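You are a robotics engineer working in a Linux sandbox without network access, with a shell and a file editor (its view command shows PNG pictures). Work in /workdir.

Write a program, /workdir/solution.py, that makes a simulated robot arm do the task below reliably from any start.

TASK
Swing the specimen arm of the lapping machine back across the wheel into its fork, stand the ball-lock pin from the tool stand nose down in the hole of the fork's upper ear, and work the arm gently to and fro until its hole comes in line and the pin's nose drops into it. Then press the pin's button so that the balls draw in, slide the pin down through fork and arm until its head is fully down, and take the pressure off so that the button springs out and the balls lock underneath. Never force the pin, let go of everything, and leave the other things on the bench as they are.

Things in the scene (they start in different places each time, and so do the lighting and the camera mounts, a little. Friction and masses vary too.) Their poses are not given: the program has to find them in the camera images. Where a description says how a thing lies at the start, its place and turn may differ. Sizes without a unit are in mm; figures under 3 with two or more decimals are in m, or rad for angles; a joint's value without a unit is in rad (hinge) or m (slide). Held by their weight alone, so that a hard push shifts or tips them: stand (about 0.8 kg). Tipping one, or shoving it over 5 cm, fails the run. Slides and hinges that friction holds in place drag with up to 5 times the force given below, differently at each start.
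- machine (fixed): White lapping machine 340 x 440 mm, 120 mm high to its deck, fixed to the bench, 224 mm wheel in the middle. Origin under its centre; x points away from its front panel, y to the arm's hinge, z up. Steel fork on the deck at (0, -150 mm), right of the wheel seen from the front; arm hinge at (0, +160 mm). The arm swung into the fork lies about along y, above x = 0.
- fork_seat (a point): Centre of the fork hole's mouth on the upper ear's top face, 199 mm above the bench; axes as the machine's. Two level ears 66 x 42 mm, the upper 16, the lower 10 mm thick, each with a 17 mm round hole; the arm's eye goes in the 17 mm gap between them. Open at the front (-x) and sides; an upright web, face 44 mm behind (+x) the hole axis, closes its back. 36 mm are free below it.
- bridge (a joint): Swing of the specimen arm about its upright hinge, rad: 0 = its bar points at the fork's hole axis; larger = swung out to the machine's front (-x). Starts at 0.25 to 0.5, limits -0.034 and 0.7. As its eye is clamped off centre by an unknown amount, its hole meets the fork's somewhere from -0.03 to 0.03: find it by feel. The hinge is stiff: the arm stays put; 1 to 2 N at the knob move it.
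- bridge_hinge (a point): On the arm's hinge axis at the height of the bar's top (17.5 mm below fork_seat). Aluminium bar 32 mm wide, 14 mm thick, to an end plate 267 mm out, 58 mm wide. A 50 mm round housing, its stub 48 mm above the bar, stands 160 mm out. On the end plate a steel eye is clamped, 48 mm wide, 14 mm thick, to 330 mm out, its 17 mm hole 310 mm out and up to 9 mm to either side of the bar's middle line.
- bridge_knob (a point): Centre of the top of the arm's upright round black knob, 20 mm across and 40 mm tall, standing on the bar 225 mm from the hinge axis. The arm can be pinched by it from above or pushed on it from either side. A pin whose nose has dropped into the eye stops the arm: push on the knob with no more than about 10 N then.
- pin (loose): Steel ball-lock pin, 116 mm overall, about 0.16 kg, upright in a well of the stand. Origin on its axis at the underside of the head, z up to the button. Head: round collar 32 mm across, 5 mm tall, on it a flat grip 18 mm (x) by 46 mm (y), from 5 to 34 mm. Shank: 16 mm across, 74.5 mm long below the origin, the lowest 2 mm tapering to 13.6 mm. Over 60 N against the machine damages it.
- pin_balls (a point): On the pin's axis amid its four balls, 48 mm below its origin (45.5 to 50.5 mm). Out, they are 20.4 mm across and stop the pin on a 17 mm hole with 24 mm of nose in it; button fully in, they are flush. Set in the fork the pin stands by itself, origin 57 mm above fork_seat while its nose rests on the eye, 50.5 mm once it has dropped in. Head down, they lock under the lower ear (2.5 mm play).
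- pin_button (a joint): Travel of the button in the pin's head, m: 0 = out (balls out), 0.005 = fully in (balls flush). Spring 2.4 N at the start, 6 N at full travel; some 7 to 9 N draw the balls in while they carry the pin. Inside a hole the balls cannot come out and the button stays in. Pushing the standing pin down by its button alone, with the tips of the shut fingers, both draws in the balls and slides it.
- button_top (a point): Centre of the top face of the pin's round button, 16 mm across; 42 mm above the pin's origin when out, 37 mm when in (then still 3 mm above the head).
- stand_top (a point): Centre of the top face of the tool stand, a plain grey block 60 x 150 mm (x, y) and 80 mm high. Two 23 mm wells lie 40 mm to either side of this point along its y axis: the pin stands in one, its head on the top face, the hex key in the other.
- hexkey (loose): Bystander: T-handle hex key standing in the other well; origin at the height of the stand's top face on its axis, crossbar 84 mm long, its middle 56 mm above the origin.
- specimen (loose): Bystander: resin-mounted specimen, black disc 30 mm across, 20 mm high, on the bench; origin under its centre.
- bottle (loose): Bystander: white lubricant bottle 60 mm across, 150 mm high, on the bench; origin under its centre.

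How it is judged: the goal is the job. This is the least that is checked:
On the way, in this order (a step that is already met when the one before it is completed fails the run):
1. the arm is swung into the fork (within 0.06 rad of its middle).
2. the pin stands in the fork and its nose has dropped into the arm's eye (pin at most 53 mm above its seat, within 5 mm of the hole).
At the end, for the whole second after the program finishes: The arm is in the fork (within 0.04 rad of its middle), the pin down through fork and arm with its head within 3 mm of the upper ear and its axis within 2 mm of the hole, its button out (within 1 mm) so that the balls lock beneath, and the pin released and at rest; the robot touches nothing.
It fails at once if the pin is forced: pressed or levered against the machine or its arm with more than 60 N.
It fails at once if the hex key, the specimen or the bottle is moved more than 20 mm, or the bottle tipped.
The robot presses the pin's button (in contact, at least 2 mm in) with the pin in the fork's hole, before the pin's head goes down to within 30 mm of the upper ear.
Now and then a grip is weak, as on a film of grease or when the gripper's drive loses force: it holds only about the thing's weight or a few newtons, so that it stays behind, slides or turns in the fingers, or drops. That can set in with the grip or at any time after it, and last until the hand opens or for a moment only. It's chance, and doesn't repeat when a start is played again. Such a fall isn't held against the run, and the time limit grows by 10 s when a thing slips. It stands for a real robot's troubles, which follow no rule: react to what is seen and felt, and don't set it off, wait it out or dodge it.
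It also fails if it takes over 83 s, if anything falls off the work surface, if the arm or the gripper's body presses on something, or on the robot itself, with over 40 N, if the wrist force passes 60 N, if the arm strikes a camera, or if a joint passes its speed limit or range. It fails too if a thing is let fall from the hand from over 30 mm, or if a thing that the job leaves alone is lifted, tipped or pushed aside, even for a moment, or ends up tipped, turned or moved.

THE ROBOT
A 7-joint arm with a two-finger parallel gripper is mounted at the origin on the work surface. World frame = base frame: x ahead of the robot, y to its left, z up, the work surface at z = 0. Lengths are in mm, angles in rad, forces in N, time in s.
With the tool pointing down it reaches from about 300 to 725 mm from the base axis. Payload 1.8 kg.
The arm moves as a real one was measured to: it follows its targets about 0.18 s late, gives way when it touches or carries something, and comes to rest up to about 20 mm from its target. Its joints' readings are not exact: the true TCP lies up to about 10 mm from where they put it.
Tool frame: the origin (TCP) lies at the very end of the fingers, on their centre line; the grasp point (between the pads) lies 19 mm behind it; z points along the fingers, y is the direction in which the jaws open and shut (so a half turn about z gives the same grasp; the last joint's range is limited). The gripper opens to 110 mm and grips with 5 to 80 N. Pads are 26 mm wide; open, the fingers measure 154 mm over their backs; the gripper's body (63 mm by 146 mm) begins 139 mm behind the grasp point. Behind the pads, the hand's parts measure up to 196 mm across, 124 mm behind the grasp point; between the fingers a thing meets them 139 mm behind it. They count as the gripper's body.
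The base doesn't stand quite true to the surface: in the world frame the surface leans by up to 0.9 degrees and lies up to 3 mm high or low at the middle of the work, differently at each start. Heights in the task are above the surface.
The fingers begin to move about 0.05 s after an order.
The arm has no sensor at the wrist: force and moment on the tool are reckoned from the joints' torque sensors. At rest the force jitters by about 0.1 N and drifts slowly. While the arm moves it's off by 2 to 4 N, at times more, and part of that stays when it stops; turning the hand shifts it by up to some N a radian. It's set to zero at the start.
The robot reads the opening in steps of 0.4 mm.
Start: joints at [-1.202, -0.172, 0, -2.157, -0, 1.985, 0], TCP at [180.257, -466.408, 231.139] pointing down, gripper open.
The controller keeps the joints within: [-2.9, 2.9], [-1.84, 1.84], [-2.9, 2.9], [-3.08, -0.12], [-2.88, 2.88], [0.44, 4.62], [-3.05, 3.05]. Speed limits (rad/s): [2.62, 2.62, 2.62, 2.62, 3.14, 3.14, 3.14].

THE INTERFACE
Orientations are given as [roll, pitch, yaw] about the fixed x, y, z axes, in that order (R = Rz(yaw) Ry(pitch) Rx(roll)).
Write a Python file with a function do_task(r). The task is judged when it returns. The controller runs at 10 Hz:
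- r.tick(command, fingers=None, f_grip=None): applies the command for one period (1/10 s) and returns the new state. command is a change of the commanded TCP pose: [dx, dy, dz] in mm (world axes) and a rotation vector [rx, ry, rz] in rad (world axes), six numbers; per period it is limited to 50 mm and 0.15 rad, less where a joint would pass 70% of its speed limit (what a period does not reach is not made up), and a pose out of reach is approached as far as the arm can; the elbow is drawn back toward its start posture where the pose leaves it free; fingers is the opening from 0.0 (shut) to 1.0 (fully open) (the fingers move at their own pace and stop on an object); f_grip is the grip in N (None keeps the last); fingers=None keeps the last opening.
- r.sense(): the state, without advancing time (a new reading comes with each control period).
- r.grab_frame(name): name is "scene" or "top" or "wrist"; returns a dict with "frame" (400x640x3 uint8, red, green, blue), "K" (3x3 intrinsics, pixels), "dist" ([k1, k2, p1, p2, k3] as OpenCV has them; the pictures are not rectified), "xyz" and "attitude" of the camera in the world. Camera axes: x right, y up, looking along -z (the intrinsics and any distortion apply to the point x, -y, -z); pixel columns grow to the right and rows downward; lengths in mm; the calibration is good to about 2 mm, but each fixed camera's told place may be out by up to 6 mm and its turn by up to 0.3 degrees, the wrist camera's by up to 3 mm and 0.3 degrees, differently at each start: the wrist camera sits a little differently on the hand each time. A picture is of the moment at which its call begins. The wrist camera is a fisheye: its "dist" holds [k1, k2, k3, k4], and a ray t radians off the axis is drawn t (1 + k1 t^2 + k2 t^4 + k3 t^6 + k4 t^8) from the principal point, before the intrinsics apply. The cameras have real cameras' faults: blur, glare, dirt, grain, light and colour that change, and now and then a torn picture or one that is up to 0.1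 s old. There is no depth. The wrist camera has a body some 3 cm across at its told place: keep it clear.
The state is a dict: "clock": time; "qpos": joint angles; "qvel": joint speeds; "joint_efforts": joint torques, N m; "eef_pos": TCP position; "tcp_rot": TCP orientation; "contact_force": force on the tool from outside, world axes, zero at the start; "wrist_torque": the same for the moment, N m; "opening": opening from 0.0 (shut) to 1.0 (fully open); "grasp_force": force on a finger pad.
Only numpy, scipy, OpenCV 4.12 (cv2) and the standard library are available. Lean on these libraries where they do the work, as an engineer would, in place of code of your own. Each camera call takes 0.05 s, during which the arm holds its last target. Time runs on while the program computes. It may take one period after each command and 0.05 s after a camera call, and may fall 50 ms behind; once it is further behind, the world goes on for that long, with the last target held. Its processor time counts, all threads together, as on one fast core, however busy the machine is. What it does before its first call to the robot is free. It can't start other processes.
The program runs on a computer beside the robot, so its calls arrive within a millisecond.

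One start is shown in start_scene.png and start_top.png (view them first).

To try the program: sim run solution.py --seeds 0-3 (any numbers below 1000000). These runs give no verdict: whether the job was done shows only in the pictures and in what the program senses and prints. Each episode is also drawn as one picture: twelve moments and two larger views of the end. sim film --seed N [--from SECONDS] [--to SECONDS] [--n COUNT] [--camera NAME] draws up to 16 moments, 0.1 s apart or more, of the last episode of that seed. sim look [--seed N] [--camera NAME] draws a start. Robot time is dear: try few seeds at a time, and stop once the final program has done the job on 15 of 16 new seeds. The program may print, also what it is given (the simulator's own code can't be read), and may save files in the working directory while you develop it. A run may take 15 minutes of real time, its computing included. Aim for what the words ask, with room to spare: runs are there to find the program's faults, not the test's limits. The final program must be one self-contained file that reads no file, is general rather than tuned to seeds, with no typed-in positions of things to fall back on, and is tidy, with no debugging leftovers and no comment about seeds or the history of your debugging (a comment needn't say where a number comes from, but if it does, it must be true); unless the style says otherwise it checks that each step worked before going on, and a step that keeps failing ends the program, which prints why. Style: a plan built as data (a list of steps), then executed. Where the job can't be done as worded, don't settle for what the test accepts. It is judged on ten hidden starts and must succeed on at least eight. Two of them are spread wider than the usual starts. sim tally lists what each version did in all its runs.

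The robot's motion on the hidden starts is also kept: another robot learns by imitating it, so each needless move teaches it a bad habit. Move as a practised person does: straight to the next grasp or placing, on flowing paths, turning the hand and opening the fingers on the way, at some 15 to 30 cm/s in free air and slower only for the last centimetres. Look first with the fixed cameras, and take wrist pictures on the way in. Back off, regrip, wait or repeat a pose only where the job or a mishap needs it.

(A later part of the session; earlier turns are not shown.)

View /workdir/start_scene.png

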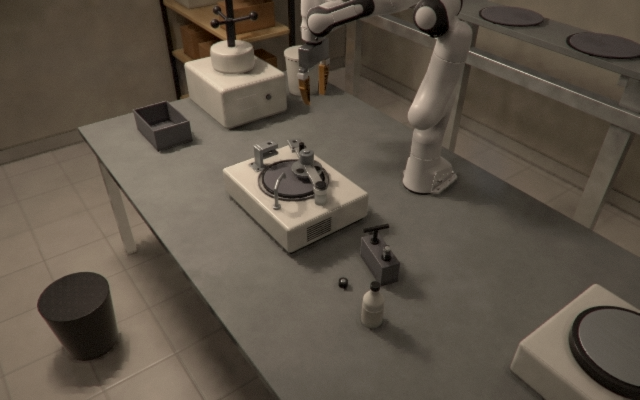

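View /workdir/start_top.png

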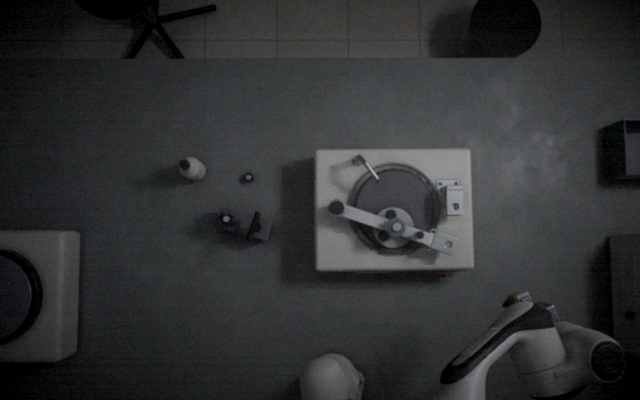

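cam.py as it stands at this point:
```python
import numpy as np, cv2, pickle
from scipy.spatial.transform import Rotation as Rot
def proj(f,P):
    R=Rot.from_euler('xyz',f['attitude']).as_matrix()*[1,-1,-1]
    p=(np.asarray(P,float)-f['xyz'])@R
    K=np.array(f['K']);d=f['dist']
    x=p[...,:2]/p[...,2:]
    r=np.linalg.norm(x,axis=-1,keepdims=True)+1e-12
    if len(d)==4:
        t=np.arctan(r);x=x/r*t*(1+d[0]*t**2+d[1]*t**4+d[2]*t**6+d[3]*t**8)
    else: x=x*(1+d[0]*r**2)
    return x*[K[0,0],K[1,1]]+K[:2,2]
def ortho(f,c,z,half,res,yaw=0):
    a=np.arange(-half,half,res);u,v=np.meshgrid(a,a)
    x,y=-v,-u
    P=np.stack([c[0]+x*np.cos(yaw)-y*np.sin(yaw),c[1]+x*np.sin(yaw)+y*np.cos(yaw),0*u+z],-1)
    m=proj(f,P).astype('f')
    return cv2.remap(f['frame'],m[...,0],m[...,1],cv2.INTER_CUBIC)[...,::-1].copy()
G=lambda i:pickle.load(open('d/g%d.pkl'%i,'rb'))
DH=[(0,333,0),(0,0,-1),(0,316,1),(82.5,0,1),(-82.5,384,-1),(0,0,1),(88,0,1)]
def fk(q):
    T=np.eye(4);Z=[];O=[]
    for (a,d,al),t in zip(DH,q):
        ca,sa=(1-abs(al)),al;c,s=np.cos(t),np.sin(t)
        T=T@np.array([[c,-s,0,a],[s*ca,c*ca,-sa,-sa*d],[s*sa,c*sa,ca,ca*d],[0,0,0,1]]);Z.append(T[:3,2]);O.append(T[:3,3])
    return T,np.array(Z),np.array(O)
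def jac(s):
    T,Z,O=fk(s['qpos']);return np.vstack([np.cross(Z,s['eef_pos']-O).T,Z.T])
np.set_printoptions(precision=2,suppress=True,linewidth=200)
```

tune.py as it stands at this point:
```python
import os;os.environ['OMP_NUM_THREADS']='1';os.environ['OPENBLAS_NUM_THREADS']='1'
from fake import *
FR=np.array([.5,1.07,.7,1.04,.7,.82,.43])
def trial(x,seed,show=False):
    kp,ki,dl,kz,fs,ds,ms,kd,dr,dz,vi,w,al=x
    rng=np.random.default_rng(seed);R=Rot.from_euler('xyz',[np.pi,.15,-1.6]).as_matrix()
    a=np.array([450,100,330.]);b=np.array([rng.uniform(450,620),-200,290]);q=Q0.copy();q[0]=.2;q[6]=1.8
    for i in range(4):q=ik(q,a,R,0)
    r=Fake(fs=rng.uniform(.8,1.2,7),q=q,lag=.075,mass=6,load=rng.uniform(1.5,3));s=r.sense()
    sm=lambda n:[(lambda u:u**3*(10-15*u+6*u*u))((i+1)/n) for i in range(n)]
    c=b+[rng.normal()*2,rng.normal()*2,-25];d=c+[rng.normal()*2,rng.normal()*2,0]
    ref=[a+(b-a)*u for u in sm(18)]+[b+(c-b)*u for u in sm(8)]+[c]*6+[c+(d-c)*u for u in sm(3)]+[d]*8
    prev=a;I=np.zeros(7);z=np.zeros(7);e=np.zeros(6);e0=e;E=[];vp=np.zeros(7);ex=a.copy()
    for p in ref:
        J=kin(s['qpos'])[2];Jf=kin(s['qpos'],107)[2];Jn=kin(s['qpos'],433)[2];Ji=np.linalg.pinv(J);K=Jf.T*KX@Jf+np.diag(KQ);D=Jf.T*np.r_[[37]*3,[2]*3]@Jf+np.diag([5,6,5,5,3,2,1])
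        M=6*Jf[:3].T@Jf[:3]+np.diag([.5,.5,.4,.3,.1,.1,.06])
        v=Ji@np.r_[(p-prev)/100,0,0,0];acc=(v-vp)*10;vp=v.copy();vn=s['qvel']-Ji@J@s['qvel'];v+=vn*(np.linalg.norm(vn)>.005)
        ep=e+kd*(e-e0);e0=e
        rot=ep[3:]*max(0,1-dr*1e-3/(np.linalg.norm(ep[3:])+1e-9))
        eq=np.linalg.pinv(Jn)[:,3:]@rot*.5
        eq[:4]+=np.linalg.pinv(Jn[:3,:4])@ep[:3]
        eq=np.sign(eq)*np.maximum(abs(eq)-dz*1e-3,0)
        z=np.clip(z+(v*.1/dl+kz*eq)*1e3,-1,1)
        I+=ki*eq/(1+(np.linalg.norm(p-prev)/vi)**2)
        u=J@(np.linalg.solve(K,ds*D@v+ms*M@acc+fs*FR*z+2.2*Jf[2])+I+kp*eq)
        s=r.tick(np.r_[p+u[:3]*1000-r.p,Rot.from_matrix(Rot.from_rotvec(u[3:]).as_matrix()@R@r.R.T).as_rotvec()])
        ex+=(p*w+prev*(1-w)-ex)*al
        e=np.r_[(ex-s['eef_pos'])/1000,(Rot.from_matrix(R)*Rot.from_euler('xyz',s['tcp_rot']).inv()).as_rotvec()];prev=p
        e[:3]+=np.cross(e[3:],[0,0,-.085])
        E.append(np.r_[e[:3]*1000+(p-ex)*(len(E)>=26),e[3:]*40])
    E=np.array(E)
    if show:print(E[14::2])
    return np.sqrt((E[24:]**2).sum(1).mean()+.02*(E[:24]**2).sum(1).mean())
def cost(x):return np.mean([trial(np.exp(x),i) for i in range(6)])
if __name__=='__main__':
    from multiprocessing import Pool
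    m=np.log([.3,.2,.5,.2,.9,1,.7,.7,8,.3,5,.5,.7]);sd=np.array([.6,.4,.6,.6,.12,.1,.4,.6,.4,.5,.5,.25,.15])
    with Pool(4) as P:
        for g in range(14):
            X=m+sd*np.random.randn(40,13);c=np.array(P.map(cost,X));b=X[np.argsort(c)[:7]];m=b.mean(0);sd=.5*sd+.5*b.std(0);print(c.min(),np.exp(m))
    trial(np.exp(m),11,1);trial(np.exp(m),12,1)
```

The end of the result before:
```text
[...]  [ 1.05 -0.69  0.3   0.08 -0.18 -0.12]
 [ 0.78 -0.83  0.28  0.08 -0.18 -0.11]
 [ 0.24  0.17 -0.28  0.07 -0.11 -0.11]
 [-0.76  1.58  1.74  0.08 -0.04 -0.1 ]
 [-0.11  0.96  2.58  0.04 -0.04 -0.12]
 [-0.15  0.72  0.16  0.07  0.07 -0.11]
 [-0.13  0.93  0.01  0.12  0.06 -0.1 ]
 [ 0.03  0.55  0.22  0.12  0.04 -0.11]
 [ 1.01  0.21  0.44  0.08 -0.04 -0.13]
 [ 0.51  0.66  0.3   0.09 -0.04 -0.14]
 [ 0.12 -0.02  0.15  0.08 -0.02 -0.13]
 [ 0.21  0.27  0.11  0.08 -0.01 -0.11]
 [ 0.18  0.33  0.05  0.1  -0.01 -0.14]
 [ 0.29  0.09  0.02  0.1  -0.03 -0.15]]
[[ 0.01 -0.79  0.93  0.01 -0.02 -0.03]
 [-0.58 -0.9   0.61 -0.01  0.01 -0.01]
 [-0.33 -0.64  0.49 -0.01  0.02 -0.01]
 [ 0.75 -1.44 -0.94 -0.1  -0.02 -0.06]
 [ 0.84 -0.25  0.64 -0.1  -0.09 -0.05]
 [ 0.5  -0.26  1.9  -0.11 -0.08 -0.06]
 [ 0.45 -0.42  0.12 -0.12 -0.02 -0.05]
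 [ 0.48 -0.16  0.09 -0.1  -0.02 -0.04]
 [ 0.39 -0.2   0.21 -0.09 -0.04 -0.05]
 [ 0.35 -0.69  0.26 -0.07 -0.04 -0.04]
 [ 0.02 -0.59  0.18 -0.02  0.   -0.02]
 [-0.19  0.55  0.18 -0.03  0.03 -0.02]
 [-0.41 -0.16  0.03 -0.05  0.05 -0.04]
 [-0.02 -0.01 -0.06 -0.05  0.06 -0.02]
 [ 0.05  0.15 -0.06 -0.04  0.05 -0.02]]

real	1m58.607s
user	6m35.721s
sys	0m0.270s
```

```bash
cd /workdir; cat > p1.py <<'E'
"""Lock the lapping machine's specimen arm in its fork with the ball-lock pin.

The job is the list PLAN at the end of the file. Things are found by fitting edge
models to the pictures: roughly in the fixed cameras, then finely in wrist pictures
taken on the way in. Units are mm, rad, N and s unless a comment says otherwise.
"""
from collections import namedtuple

import cv2
import numpy as np
from scipy.ndimage import gaussian_filter1d, maximum_filter
from scipy.spatial.transform import Rotation

cv2.setNumThreads(1)

X, Y, Z = np.eye(3)


class StepFailed(Exception):
    """A step did not work; `resume` names the step to go on from, if not itself."""

    def __init__(self, why, resume=None):
        super().__init__(why)
        self.resume = resume


# ---------------------------------------------------------------- geometry

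def turn(rotvec):
    return cv2.Rodrigues(np.asarray(rotvec, float))[0]


def rotvec(R):
    return Rotation.from_matrix(R).as_rotvec()


def norm(v):
    return float(np.linalg.norm(v))


def unit(v):
    return v / (np.linalg.norm(v, axis=-1, keepdims=True) + 1e-12)


def wrap(angle, period=2 * np.pi):
    return (angle + period / 2) % period - period / 2


class Pose(namedtuple("Pose", "p R")):
    """A frame; calling it takes points from the frame to its parent."""

    def __call__(self, points):
        return np.asarray(points, float) @ self.R.T + self.p

    def __matmul__(self, other):
        return Pose(self(other.p), self.R @ other.R)

    def inverse(self):
        return Pose(-self.p @ self.R, self.R.T)

    def nudged(self, step):
        """Shifted by step[:3] and turned by step[3:6], both in its own axes."""
        return self @ Pose(step[:3], turn(step[3:6]))

    @property
    def yaw(self):
        return np.arctan2(self.R[1, 0], self.R[0, 0])


def level(p, yaw=0.0):
    return Pose(np.asarray(p, float), turn(yaw * Z))


# ---------------------------------------------------------------- edge models
# An edge sample is a row: point (3), tangent (3), direction from dark to light (3;
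# zero where either side may be the darker).

def line(a, b, step, light=(0, 0, 0)):
    a, b = np.array(a, float), np.array(b, float)
    n = max(1, round(norm(b - a) / step))
    points = a + np.outer((np.arange(n) + 0.5) / n, b - a)
    return np.hstack([points, np.tile(np.r_[unit(b - a), light], (n, 1))])


def circle(centre, radius, step, dark=0):
    a = np.linspace(0, 2 * np.pi, max(8, round(2 * np.pi * radius / step)), endpoint=False)
    out = np.c_[np.cos(a), np.sin(a), 0 * a]
    return np.hstack([centre + radius * out, np.cross(Z, out), dark * out])


class Box:
    def __init__(self, lo, hi, dark=0, drawn=True):
        self.lo, self.hi = np.array(lo, float), np.array(hi, float)
        self.dark, self.drawn = dark, drawn

    def edges(self, eye, step):
        rows = []
        faces = np.array([eye < self.lo, eye > self.hi])
        for i, j, k in ((0, 1, 2), (1, 2, 0), (2, 0, 1)):
            for u, v in ((0, 0), (0, 1), (1, 0), (1, 1)):
                if faces[u, j] or faces[v, k]:
                    a, b, out = self.lo.copy(), self.hi.copy(), np.zeros(3)
                    a[j] = b[j] = (self.lo, self.hi)[u][j]
                    a[k] = b[k] = (self.lo, self.hi)[v][k]
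                    if faces[u, j] != faces[v, k]:
                        out[[j, k]] = 2 * u - 1, 2 * v - 1
                    rows.append(line(a, b, step, self.dark * out))
        return np.vstack(rows)

    def hides(self, points, rays):
        a, b = (self.lo + 0.2 - points) / rays, (self.hi - 0.2 - points) / rays
        return np.minimum(a, b).max(1).clip(0) < np.maximum(a, b).min(1)


class Post:
    """An upright cylinder."""

    def __init__(self, x, y, radius, bottom, top, dark=0, drawn=True):
        self.foot, self.radius = np.array([x, y, 0.0]), radius
        self.bottom, self.top, self.dark, self.drawn = bottom, top, dark, drawn

    def edges(self, eye, step):
        near = unit((eye - self.foot) * (1, 1, 0))
        low, high = self.foot + self.bottom * Z, self.foot + self.top * Z
        top = circle(high, self.radius, step, self.dark)
        top[top[:, 6:] @ near * self.dark > 0, 6:] = 0
        sides = [line(low + self.radius * out, high + self.radius * out, step, self.dark * out)
                 for out in (np.cross(Z, near), np.cross(near, Z))]
        return np.vstack([top, circle(low, self.radius, step, self.dark), *sides])

    def hides(self, points, rays):
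        o, d = (points - self.foot)[:, :2], rays[:, :2]
        a, b = (d * d).sum(1), (o * d).sum(1)
        root = np.sqrt((b * b - a * ((o * o).sum(1) - (self.radius - 0.3) ** 2)).clip(0))
        ends = (np.array([[self.bottom + 0.2], [self.top - 0.2]]) - points[:, 2]) / rays[:, 2]
        return np.maximum((-b - root) / a, ends.min(0)).clip(0) < np.minimum((root - b) / a, ends.max(0))


class Ring:
    """A level circle on a surface, such as the mouth of a hole."""
    drawn = True

    def __init__(self, centre, radius, dark=0, density=1.0):
        self.centre, self.radius, self.dark, self.density = centre, radius, dark, density

    def edges(self, eye, step):
        return circle(self.centre, self.radius, step / self.density, self.dark)

    def hides(self, points, rays):
        return np.zeros(len(points), bool)


def hidden(parts, points, eye):
    rays = eye - points + 1e-9
    return np.any([part.hides(points, rays) for part in parts], axis=0)


def visible_edges(parts, eye, step):
    edges = np.vstack([part.edges(eye, step) for part in parts if part.drawn])
    return edges[~hidden(parts, edges[:, :3], eye)]


# The machine, in the frame of the fork's seat.
SEAT_HEIGHT = 199.0
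HINGE = np.array([0, 310, -17.5])
FORK = [Box((-22, -21, -16), (58, 21, 0)), Ring((0, 0, 0), 8.5, density=1.5),
        Box((44, -21.4, -79), (58.4, 21.4, -4), drawn=False)]
BODY = [Box((-169, -69, -187), (169, 369, -80), dark=-1), Ring((0, 150, -74), 128, dark=1),
        Ring((0, 150, -65), 112)]

# The specimen arm, in the frame of its hinge; it points along -y.
KNOB = np.array([0, -225, 40.0])
EYE_REACH = 310.0
BAR = [Box((-16, -255, -14), (16, -20, 0)), Box((-29, -267, -14), (29, -255, 0)),
       Post(0, -160, 25, 0, 36), Post(0, -225, 10, 0, 40, dark=1)]
EYE = [Box((-24, -330, -14), (24, -267, 0)), Ring((0, -EYE_REACH, 0), 8.5, density=1.5)]

# The pin, in its own frame.
NOSE = np.array([0, 0, -74.5])
BUTTON = np.array([0, 0, 42.0])
HEAD = [Box((-9, -23, 5), (9, 23, 34), dark=1), Post(0, 0, 16, 0, 5, dark=1),
        Ring(BUTTON, 8, dark=-1, density=1.5), Post(0, 0, 8, 34, 42, drawn=False)]
SHANK = [Post(0, 0, 8, -72.5, 0)]

# The stand, in the frame of the pin's well, with the hex key's well towards +y.
STAND_HEIGHT = 80.0
BLOCK = [Box((-30, -35, -80), (30, 115, 0)), Ring((0, 80, 0), 11.5, dark=1)]
HEX_KEY = [Box((-42, 74.5, 51), (42, 85.5, 61), dark=1), Post(0, 80, 5, 0, 51, dark=1)]


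# ---------------------------------------------------------------- pictures

def edge_maps(grey):
    """Edge direction at each pixel, whatever the contrast: two signed and two unsigned maps."""
    gx, gy = cv2.Sobel(grey, cv2.CV_32F, 1, 0), cv2.Sobel(grey, cv2.CV_32F, 0, 1)
    power = gx * gx + gy * gy
    scale = 1 / np.sqrt(power + max(9 * float(np.median(power[::4, ::4])), 0.2))
    gx, gy = gx * scale, gy * scale
    return np.array([gx, gy, gx * gx - gy * gy, 2 * gx * gy])


def edge_weights(normals, signs):
    """How each edge sample scores on the four edge maps."""
    nx, ny = normals.T
    return np.c_[signs * nx, signs * ny, (signs == 0) * (nx * nx - ny * ny), (signs == 0) * 2 * nx * ny]


def sample(image, at):
    at = np.asarray(at, np.float32)
    return cv2.remap(image, at[..., 0], at[..., 1], cv2.INTER_LINEAR, borderMode=cv2.BORDER_REPLICATE)


class View:
    """A picture with its camera's pose and lens. `clear` marks the pixels that show the scene."""

    def __init__(self, shot, clear=None):
        self.K, self.dist = np.array(shot["K"], float), np.array(shot["dist"], float)
        R = Rotation.from_euler("xyz", shot["attitude"]).as_matrix() * (1, -1, -1)
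        self.pose = Pose(np.array(shot["xyz"], float), R)
        grey = cv2.cvtColor(np.asarray(shot["frame"], np.float32), cv2.COLOR_RGB2GRAY)
        self.grey = cv2.GaussianBlur(grey, (0, 0), 0.6)
        self.tone = np.sqrt(self.grey + 4)
        self.maps = edge_maps(self.tone)
        self.clear = np.ones_like(grey) if clear is None else clear
        self.maps *= self.clear

    def project(self, points):
        p = (points - self.pose.p) @ self.pose.R
        off = np.hypot(p[..., :1], p[..., 1:2]) + 1e-9
        if len(self.dist) == 4:
            t, k = np.arctan2(off, p[..., 2:]), self.dist
        else:
            t, k = off / p[..., 2:], self.dist[[0, 1, 4]]
        t = t * np.polyval(np.r_[k[::-1], 1], t * t)
        return p[..., :2] / off * t * self.K.diagonal()[:2] + self.K[:2, 2]

    def shows(self, pixels):
        inside = ((pixels > 3) & (pixels < np.array(self.grey.shape[::-1]) - 4)).all(1)
        return inside & (sample(self.clear, pixels[None])[0] > 0.99)

    def outline(self, parts, pose, step, behind=()):
        """The edge samples of a thing that neither it nor the (parts, pose) in `behind` hide."""
        edges = visible_edges(parts, pose.inverse()(self.pose.p), step)
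        for other, at in behind:
            back = at.inverse()
            edges = edges[~hidden(other, back(pose(edges[:, :3])), back(self.pose.p))]
        sight = unit(pose.inverse()(self.pose.p) - edges[:, :3])
        length = np.linalg.norm(np.cross(sight, edges[:, 3:6]), axis=1)
        return edges[np.diff(np.floor(np.cumsum(length)), prepend=0) > 0]    # thin out end-on edges

    def draw(self, edges, pose):
        """Pixels, normals and dark-to-light signs of edge samples."""
        p = edges[:, :3]
        at, along, light = self.project(pose(np.array([p, p + edges[:, 3:6], p + edges[:, 6:]])))
        normals = unit(along - at)[:, ::-1] * (1, -1)
        return at, normals, np.sign(((light - at) * normals).sum(1).round(6))

    def match(self, edges, pose, reach):
        """Slide an outline up to `reach` pixels; return the best score and the pose moved level to it."""
        at, normals, signs = self.draw(edges, pose)
        corner = np.round(at).astype(int) - reach
        size = 2 * reach + 1
        ok = ((corner >= 0) & (corner + size <= self.grey.shape[::-1])).all(1)
        windows = np.lib.stride_tricks.sliding_window_view(self.maps, (size, size), (1, 2))
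        weights = edge_weights(normals, signs)[ok].T.astype(np.float32)
        score = np.tensordot(weights, windows[:, corner[ok, 1], corner[ok, 0]], 2) / max(len(at), 1)
        _, best, _, cell = cv2.minMaxLoc(score)
        o, ox, oy = self.project(pose(edges[:, :3].mean(0)) + np.array([0 * X, X, Y]))
        shift = np.linalg.solve(np.c_[ox - o, oy - o], np.array(cell) - reach)
        return best, Pose(pose.p + np.r_[shift, 0], pose.R)

    def nearest_edges(self, at, normals, signs, reach):
        """Distance along each normal to the picture's edge, and a weight for its clarity."""
        s = np.arange(-reach - 1, reach + 1.01, 0.5)
        profile = sample(self.grey, at[:, None] + s[:, None] * normals[:, None])
        slope = profile[:, 2:] - profile[:, :-2]
        slope = np.abs(slope) * np.where(slope * signs[:, None] < 0, 0.3, 1)
        left, mid, right, s = slope[:, :-2], slope[:, 1:-1], slope[:, 2:], s[2:-2]
        merit = mid * (mid >= left) * (mid > right) * np.exp(-(s / reach) ** 2)
        pick = np.arange(len(at)), merit.argmax(1)
        offset = s[pick[1]] + (0.25 * (right - left) / (2 * mid - left - right + 1e-6))[pick].clip(-0.5, 0.5)
        found = (at + offset[:, None] * normals)[None]
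        clarity = sample(self.maps[0], found)[0] * normals[:, 0] + sample(self.maps[1], found)[0] * normals[:, 1]
        return offset, clarity ** 4 * (merit[pick] > 0) * self.shows(at)


def fit(outlines, place, spread, reaches=(4, 3, 2, 2)):
    """Fit parameters, each zero give or take `spread`, so that outlines lie on the pictures' edges.

    outlines is a list of (view, edge samples, weight), and place(x) gives one pose for each.
    Returns x and, for each outline, the share of its visible samples that found an edge.
    """
    spread = np.array(spread, float)
    x = np.zeros(len(spread))
    for reach in reaches:
        poses = place(x)
        moved = [place(x + d) for d in np.diag(spread * 0.01)]
        rows = []
        for i, (view, edges, weight) in enumerate(outlines):
            at, normals, signs = view.draw(edges, poses[i])
            offset, clarity = view.nearest_edges(at, normals, signs, reach)
            shifts = view.project(np.array([m[i](edges[:, :3]) for m in moved])) - at
            rows.append(np.c_[offset, clarity, clarity * weight, view.shows(at), 100 * (shifts * normals).sum(2).T])
        table = np.vstack(rows)
        offset, trust, A = table[:, 0], table[:, 2], table[:, 4:]
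        step = np.zeros(len(x))
        for scale in (0.5 * reach, 0.3 * reach, 0.2 * reach, 0.2 * reach):
            w = trust / (1 + ((offset - A @ step) / scale) ** 2)
            step = np.linalg.solve(A.T * w @ A + np.eye(len(x)), A.T @ (w * offset) - x / spread)
        x = x + step * spread
    support = [((np.abs(t[:, 0] - t[:, 4:] @ step) < 0.8) & (t[:, 1] > 0.3)).sum() / max(t[:, 3].sum(), 12)
               for t in rows]
    return x, support


# ---------------------------------------------------------------- finding things in the fixed cameras

BENCH = np.array([[150.0, -600.0], [800.0, 600.0]])      # the part of the bench within reach


def sweep(views, parts, height, yaws, cell, step, count):
    """Try a level thing at every place on the bench and every yaw; return the likeliest poses."""
    nx, ny = ((BENCH[1] - BENCH[0]) / cell).astype(int)
    total = np.zeros((len(yaws), ny, nx), np.float32)
    for view in views:
        middle = np.r_[BENCH.mean(0), height]
        outlines = [view.outline(parts, level(middle, yaw), step) for yaw in yaws]
        rim = int(max(np.hypot(e[:, 0], e[:, 1]).max() for e in outlines) / cell) + 2
        grid = BENCH[0] + cell * np.dstack(np.meshgrid(np.arange(-rim, nx + rim), np.arange(-rim, ny + rim)))
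        layers = {}
        for k, (yaw, edges) in enumerate(zip(yaws, outlines)):
            edges, R = edges[edges[:, 5] == 0], turn(yaw * Z)
            normals = np.cross(edges[:, 3:6], Z)
            weights = edge_weights((normals @ R.T)[:, :2], np.sign((normals * edges[:, 6:]).sum(1)))
            cells = np.round((edges[:, :3] @ R.T)[:, :2] / cell).astype(int) + rim
            score = np.zeros((ny, nx), np.float32)
            for (i, j), z, weight in zip(cells.tolist(), edges[:, 2].tolist(), weights.tolist()):
                if z not in layers:
                    plane = np.dstack([grid, np.full(grid.shape[:2], height + z)])
                    tone = cv2.GaussianBlur(view.tone, (0, 0), cell / 7)
                    layers[z] = edge_maps(sample(tone, view.project(plane)))
                for layer, w in zip(layers[z], weight):
                    if abs(w) > 0.3:
                        cv2.scaleAdd(layer[j:j + ny, i:i + nx], w / len(edges), score, score)
            total[k] += cv2.dilate(score, np.ones((3, 3)))
    poses = []
    for _ in range(count):
        k, j, i = np.unravel_index(total.argmax(), total.shape)
        poses.append(level(np.r_[BENCH[0] + cell * np.array([i, j]), height], yaws[k]))
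        total[np.abs(wrap(yaws - yaws[k])) < 0.4, max(j - 4, 0):j + 5, max(i - 4, 0):i + 5] = -1
    return poses


def polish(views, parts, pose, step, yaw_step):
    """Score and refine a pose from `sweep`, letting each camera be a little out of place."""
    outlines = [view.outline(parts, pose, step) for view in views]
    trials = [[view.match(edges, level(pose.p, pose.yaw + yaw_step * k), 6) for view, edges in zip(views, outlines)]
              for k in range(-2, 3)]
    best = max(trials, key=lambda found: sum(score for score, _ in found))
    return (np.mean([score for score, _ in best]),
            Pose(np.mean([at.p for _, at in best], axis=0), best[0][1].R))


def best_of(scored):
    return max(scored, key=lambda found: found[0])


def arm_pose(seat, swing):
    return seat @ level(HINGE, -swing)


def find_machine(views):
    """Score, pose of the fork's seat, and the arm's swing."""
    guesses = sweep(views, BODY + FORK, SEAT_HEIGHT, np.arange(-0.8, 0.81, 0.05), 9, 35, 2)
    score, seat = best_of(polish(views, BODY + FORK, guess, 10, 0.015) for guess in guesses)
    outlines = [view.outline(BAR + EYE, arm_pose(seat, 0.35), 6) for view in views]
    seats = [view.match(view.outline(BODY + FORK, seat, 10), seat, 5)[1] for view in views]
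    _, swing = best_of((sum(view.match(edges, arm_pose(at, swing), 1)[0]
                            for view, edges, at in zip(views, outlines, seats)), swing)
                       for swing in np.arange(-0.03, 0.7, 0.01))
    return score, seat, swing


def find_stand(views):
    """Score and pose of the well that holds the pin."""
    parts = BLOCK + HEX_KEY + HEAD
    guesses = sweep(views, parts, STAND_HEIGHT, np.linspace(-np.pi, np.pi, 48, endpoint=False), 5, 16, 5)
    return best_of(polish(views, parts, guess, 5, 0.04) for guess in guesses)
E
cat > t1.py <<'E'
import os;os.environ['OPENBLAS_NUM_THREADS']='1'
from p1 import *
from cam import G
import time,pickle
def over(f,v,items,c,h,k):
    x,y=np.round(v.project(c)).astype(int)-h;im=cv2.warpAffine(f['frame'][...,::-1],np.array([[k,0,-x*k],[0,k,-y*k]],float),(int(2*h*k),int(2*h*k)),flags=cv2.INTER_CUBIC)
    im=(255*(im/im.max())**.7).astype('u1')
    for e,p in items:
        for a in v.draw(e,p)[0]:cv2.circle(im,tuple(np.round((a-[x,y])*k).astype(int).tolist()),1,(0,0,255),-1)
    return im
if __name__=='__main__':
  ims=[]
  for i in range(16):
    g=G(i);V=[View(g[n][0]) for n in('top','scene')];t=time.time()
    sc,seat,sw=find_machine(V);t1=time.time();s2,st=find_stand(V)
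    print(i,round(sc,2),seat.p,round(seat.yaw,2),round(sw,2),round(s2,2),st.p,round(st.yaw,2),round(t1-t,2),round(time.time()-t1,2))
    for n,v in zip(('top','scene'),V):
        it=[(v.outline(m,p,9),p) for m,p in[(BODY+FORK,seat),(BAR+EYE,arm_pose(seat,sw)),(BLOCK+HEX_KEY+HEAD,st)]]
        if n=='top':ims.append(over(g[n][0],v,it,seat((0,150,-60)),100,1.5))
        ims.append(over(g[n][0],v,it,st((0,40,0)),50,3))
  cv2.imwrite('o.png',np.vstack([np.hstack(ims[i*6:i*6+6]) for i in range(8)]))
E
python3 t1.py
```

View /workdir/o.png

```text
0 0.62 [ 628.54 -245.76  199.  ] -0.13 0.45 0.49 [516.52 352.37  80.  ] 3.01 0.23 0.36
1 0.71 [ 633.93 -263.46  199.  ] 0.14 0.33 0.53 [476.69 204.07  80.  ] -0.26 0.21 0.35
2 0.65 [ 648.16 -206.36  199.  ] -0.11 0.39 0.55 [365.82 443.78  80.  ] -2.71 0.2 0.34
3 0.7 [ 497.24 -229.6   199.  ] 0.02 0.26 0.6 [382.42 312.07  80.  ] 0.35 0.17 0.3
4 0.69 [ 535.45 -140.31  199.  ] -0.13 0.4 0.55 [503.52 459.46  80.  ] -2.92 0.2 0.33
5 0.67 [ 582.98 -296.08  199.  ] -0.06 0.26 0.58 [510.05 227.83  80.  ] -3.14 0.19 0.33
6 0.67 [ 577.19 -244.94  199.  ] -0.03 0.49 0.52 [427.98 341.07  80.  ] -3.01 0.18 0.3
7 0.7 [ 553.17 -336.55  199.  ] -0.07 0.31 0.56 [415.72 246.77  80.  ] -0.48 0.19 0.33
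8 0.63 [ 703.39 -162.51  199.  ] 0.08 0.47 0.59 [409.79 274.97  80.  ] 2.88 0.2 0.31
9 0.62 [ 538.5  -138.74  199.  ] 0.09 0.42 0.5 [459.2  338.64  80.  ] 0.04 0.21 0.37
10 0.68 [ 626.4  -312.82  199.  ] -0.1 0.4 0.62 [413.73 252.61  80.  ] 0.56 0.21 0.35
11 0.63 [ 633.89 -257.28  199.  ] -0.15 0.27 0.58 [446.01 299.04  80.  ] 2.79 0.21 0.34
12 0.7 [ 487.19 -299.91  199.  ] -0.1 0.34 0.58 [531.26 394.33  80.  ] -2.75 0.19 0.33
13 0.69 [ 611.75 -329.71  199.  ] -0.08 0.24 0.58 [472.71 403.29  80.  ] -2.8 0.19 0.32
14 0.63 [ 692.82 -137.95  199.  ] 0.13 0.43 0.51 [565.96 444.13  80.  ] -2.75 0.21 0.34
15 0.66 [ 519.04 -250.6   199.  ] -0.13 0.41 0.58 [416.62 410.24  80.  ] -3.1 0.2 0.36
```

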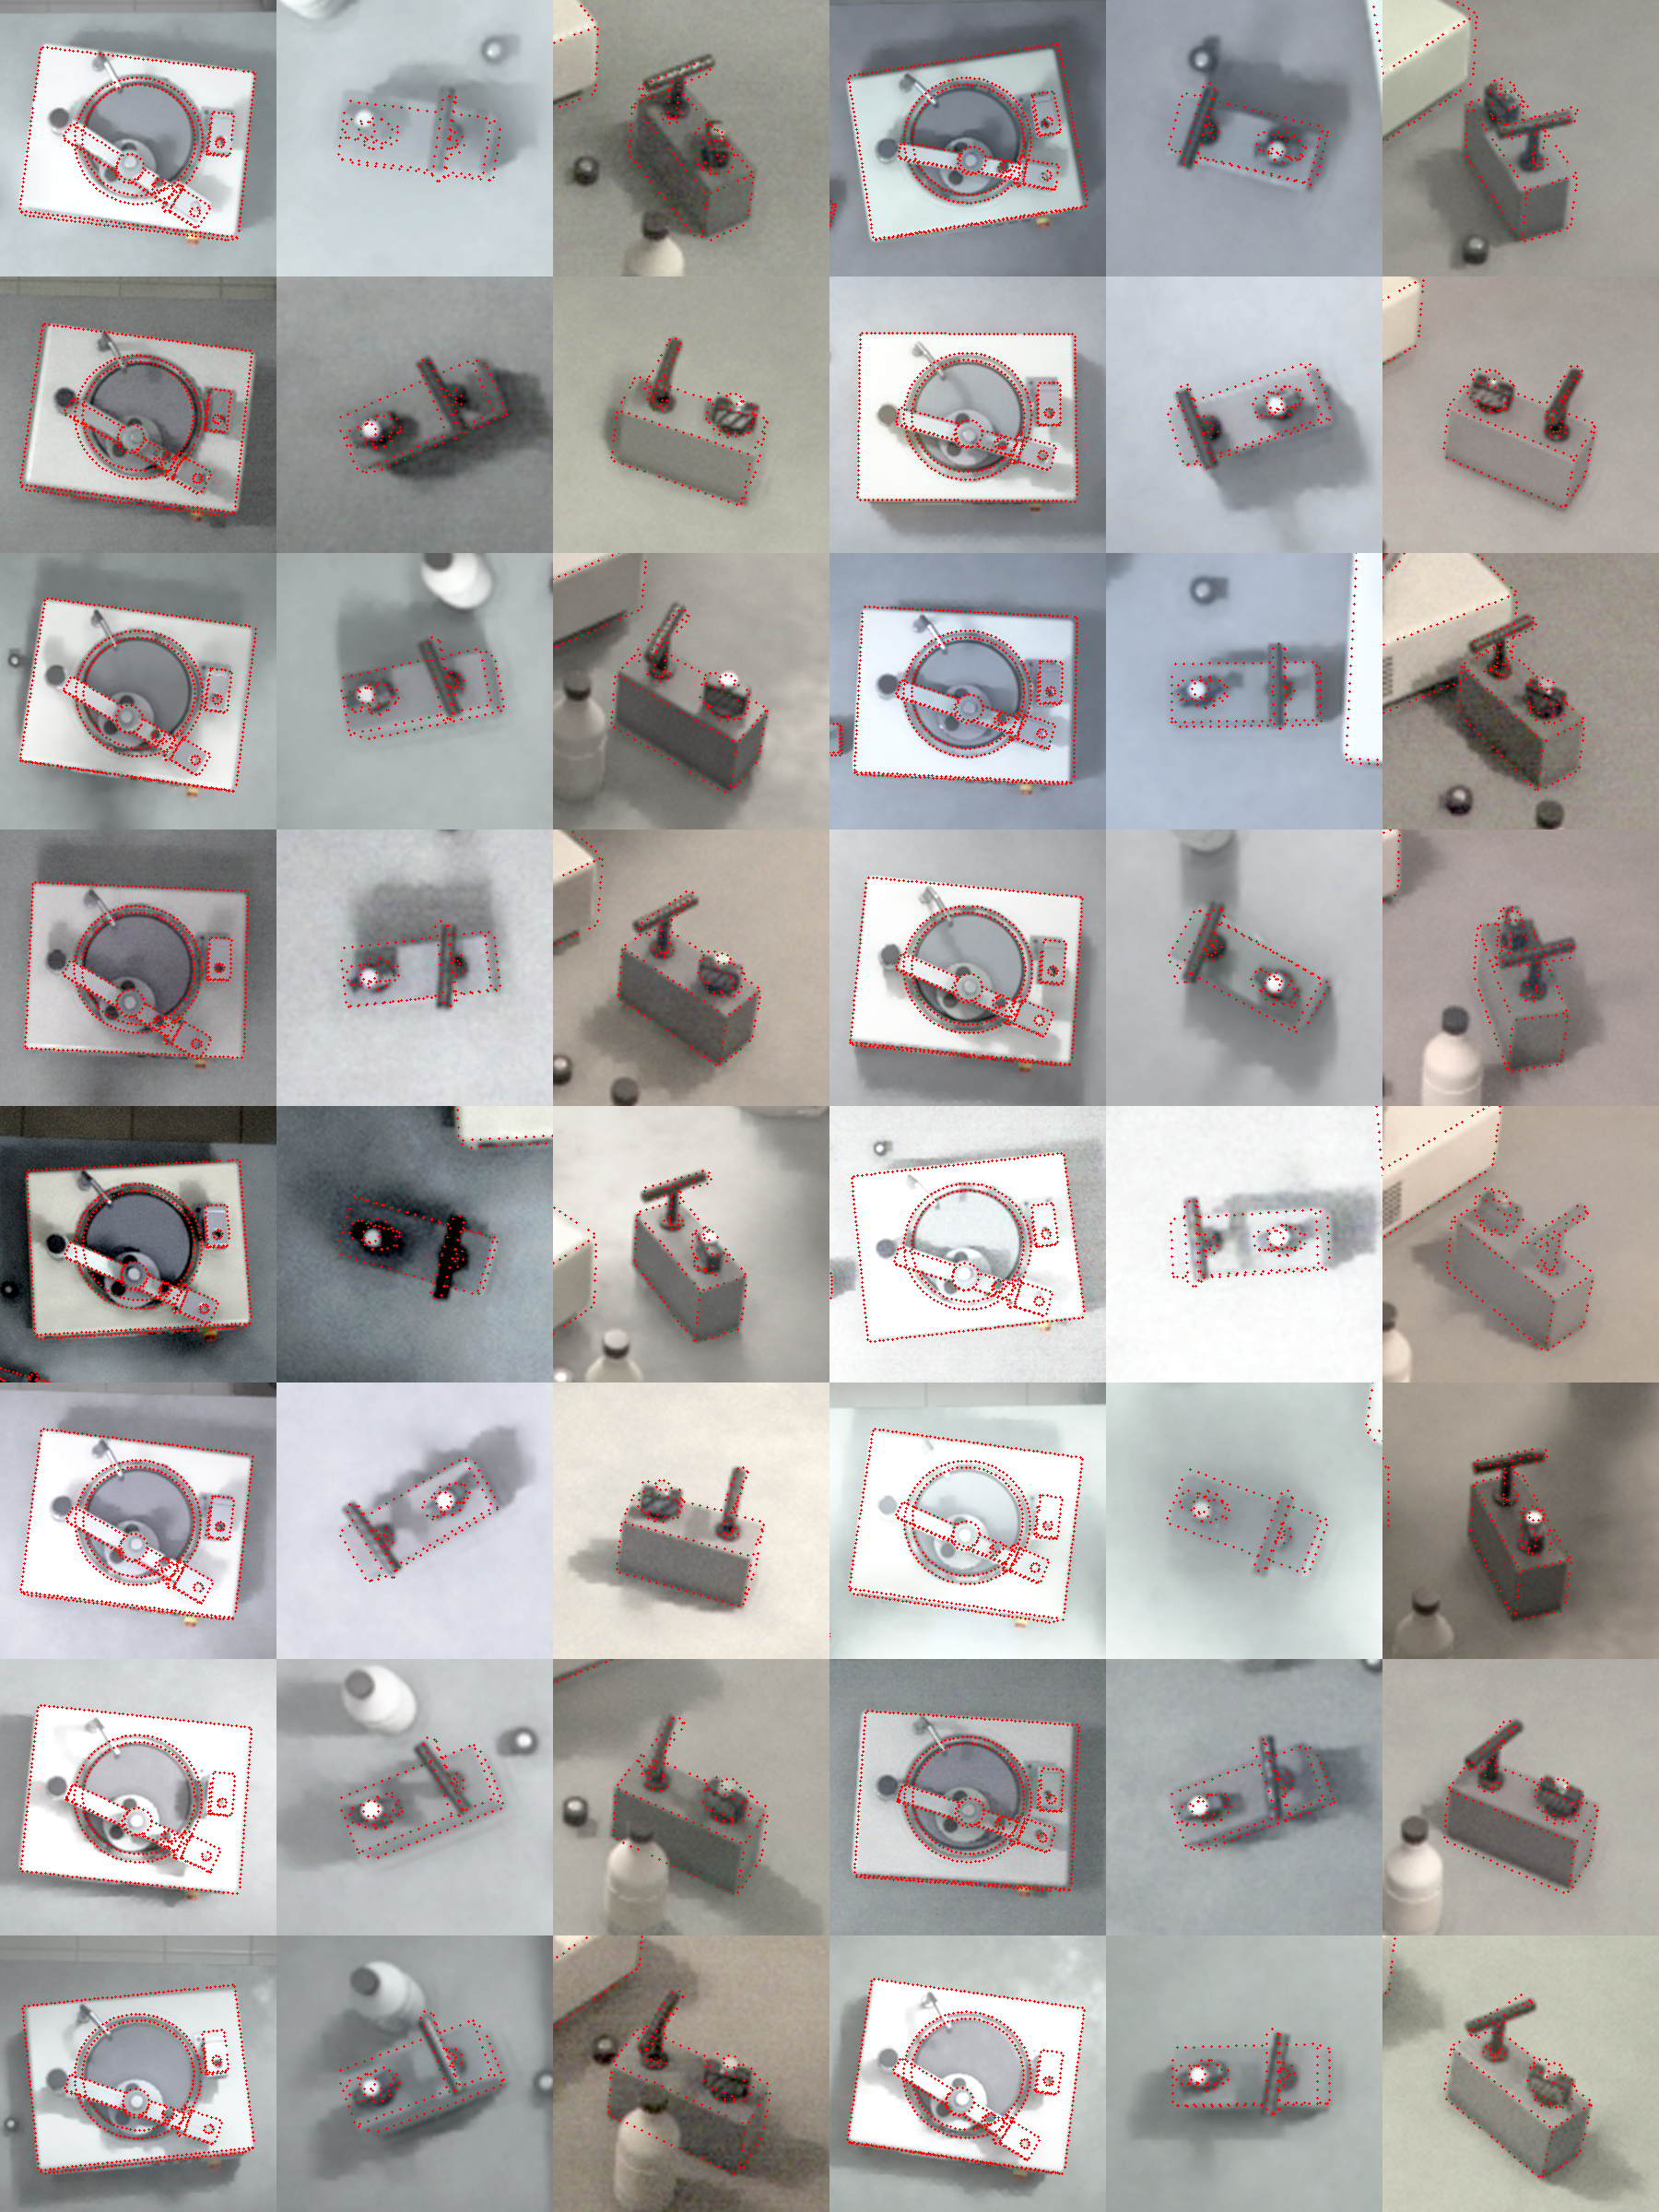

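```bash
cd /workdir; cat > p2.py <<'E'


# ---------------------------------------------------------------- finding things in the wrist camera

def tool_pose(state):
    return Pose(np.array(state["eef_pos"], float), Rotation.from_euler("xyz", state["tcp_rot"]).as_matrix())


def wrist_view(shot, state):
    """A wrist picture with the gripper and the dark corners masked out."""
    view = View(shot)
    clear = np.zeros(view.grey.shape, np.float32)
    cv2.circle(clear, tuple(int(c) for c in view.K[:2, 2]), 310, 1, -1)
    clear[305:] = 0
    finger = ((10, -2, 2), (10, 5, 2), (16, -2, -70), (16, 24, -70), (18, -2, -125), (18, 30, -125))
    carrier = ((18, -2, -118), (18, 46, -118), (22, -2, -160), (22, 60, -160))
    for part in (finger, carrier):
        for side in (-1, 1):
            corners = [(sx * x, side * (y + 55 * state["opening"]), z) for x, y, z in part for sx in (-1, 1)]
            pixels = np.round(view.project(tool_pose(state)(corners))).astype(np.int32)
            cv2.fillConvexPoly(clear, cv2.convexHull(pixels), 0)
    view.mask(clear)
    return view
E
python3 - <<'E'
s=open('p1.py').read()
s=s.replace("def __init__(self, shot, clear=None):","def __init__(self, shot):").replace(" `clear` marks the pixels that show the scene.","")
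s=s.replace('''        self.clear = np.ones_like(grey) if clear is None else clear
        self.maps *= self.clear
''','''        self.clear = np.ones_like(grey)

    def mask(self, clear):
        """Heed only the pixels where `clear` is one."""
        self.clear = clear
        self.maps *= clear
''')
open('p1.py','w').write(s)
E
cat p1.py p2.py > vis.py; sed -i 's/from p1 import/from vis import/' t1.py
cat > t2.py <<'E'
from t1 import *
L,F=pickle.load(open('d/ex.pkl','rb'))
seat=level([497.24,-229.6,199],.02);ims=[]
V=[wrist_view(f,s) for f,s,n in F]
sc,seat=V[0].match(V[0].outline(BODY+FORK,seat,5),seat,20);print(sc,seat.p)
def O(v,seat,sw,off):
    a=arm_pose(seat,sw);e=a@level(off*X)
    return [(v,v.outline(FORK,seat,2),4),(v,v.outline(BODY,seat,8,[(FORK,seat),(BAR,a),(EYE,e)]),.01),(v,v.outline(BAR,a,3),1),(v,v.outline(EYE,e,2),4)]
sw,off=.26,0
for it in range(2):
    o=sum([O(v,seat,sw,off) for v in V[:5]],[])
    def place(x):
        s=seat.nudged(x);a=arm_pose(s,sw+x[6]);return [s,s,a,a@level((off+x[7])*X)]*5
    x,sup=fit(o,place,[5,5,5,.02,.02,.03,.03,5],(6,4,3,2,2));print(x,np.array(sup));P=place(x);seat=P[0];sw+=x[6];off+=x[7]
print(seat.p,rotvec(seat.R)*1000,sw,off)
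for i,k,c,h in[(0,4,(0,90,0),120),(1,6,(-20,30,0),80),(2,4,(0,0,0),120),(4,6,(-20,0,0),80)]:
    im=over(F[i][0],V[i],[(o[4*i+j][1],P[j]) for j in range(4)],seat(c),h,k)
    m=over({'frame':np.dstack([V[i].clear*255]*3).astype('u1')},V[i],[],seat(c),h,k);im[cv2.Canny(m,50,100)>0]=(0,255,0);ims.append(im)
cv2.imwrite('o.png',np.vstack([np.hstack(ims[:2]),np.hstack(ims[2:])]))
E
python3 t2.py
```

View /workdir/o.png

```text
0.4860193431377411 [ 503.51 -236.03  199.  ]
[-3.5   1.62  0.72  0.02 -0.02 -0.03  0.02  0.66] [0.75 0.41 0.5  0.55 0.75 0.4  0.59 0.66 0.46 0.3  0.22 0.52 0.63 0.35 0.22 0.51 0.74 0.21 0.37 0.63]
[-0.19  0.    0.11  0.   -0.   -0.   -0.   -0.09] [0.75 0.44 0.5  0.55 0.72 0.42 0.59 0.63 0.45 0.26 0.21 0.54 0.55 0.26 0.23 0.52 0.74 0.17 0.35 0.65]
[ 499.78 -234.49  199.83] [ 19.29 -18.91 -10.  ] 0.2793207038189047 0.567694336538745
```

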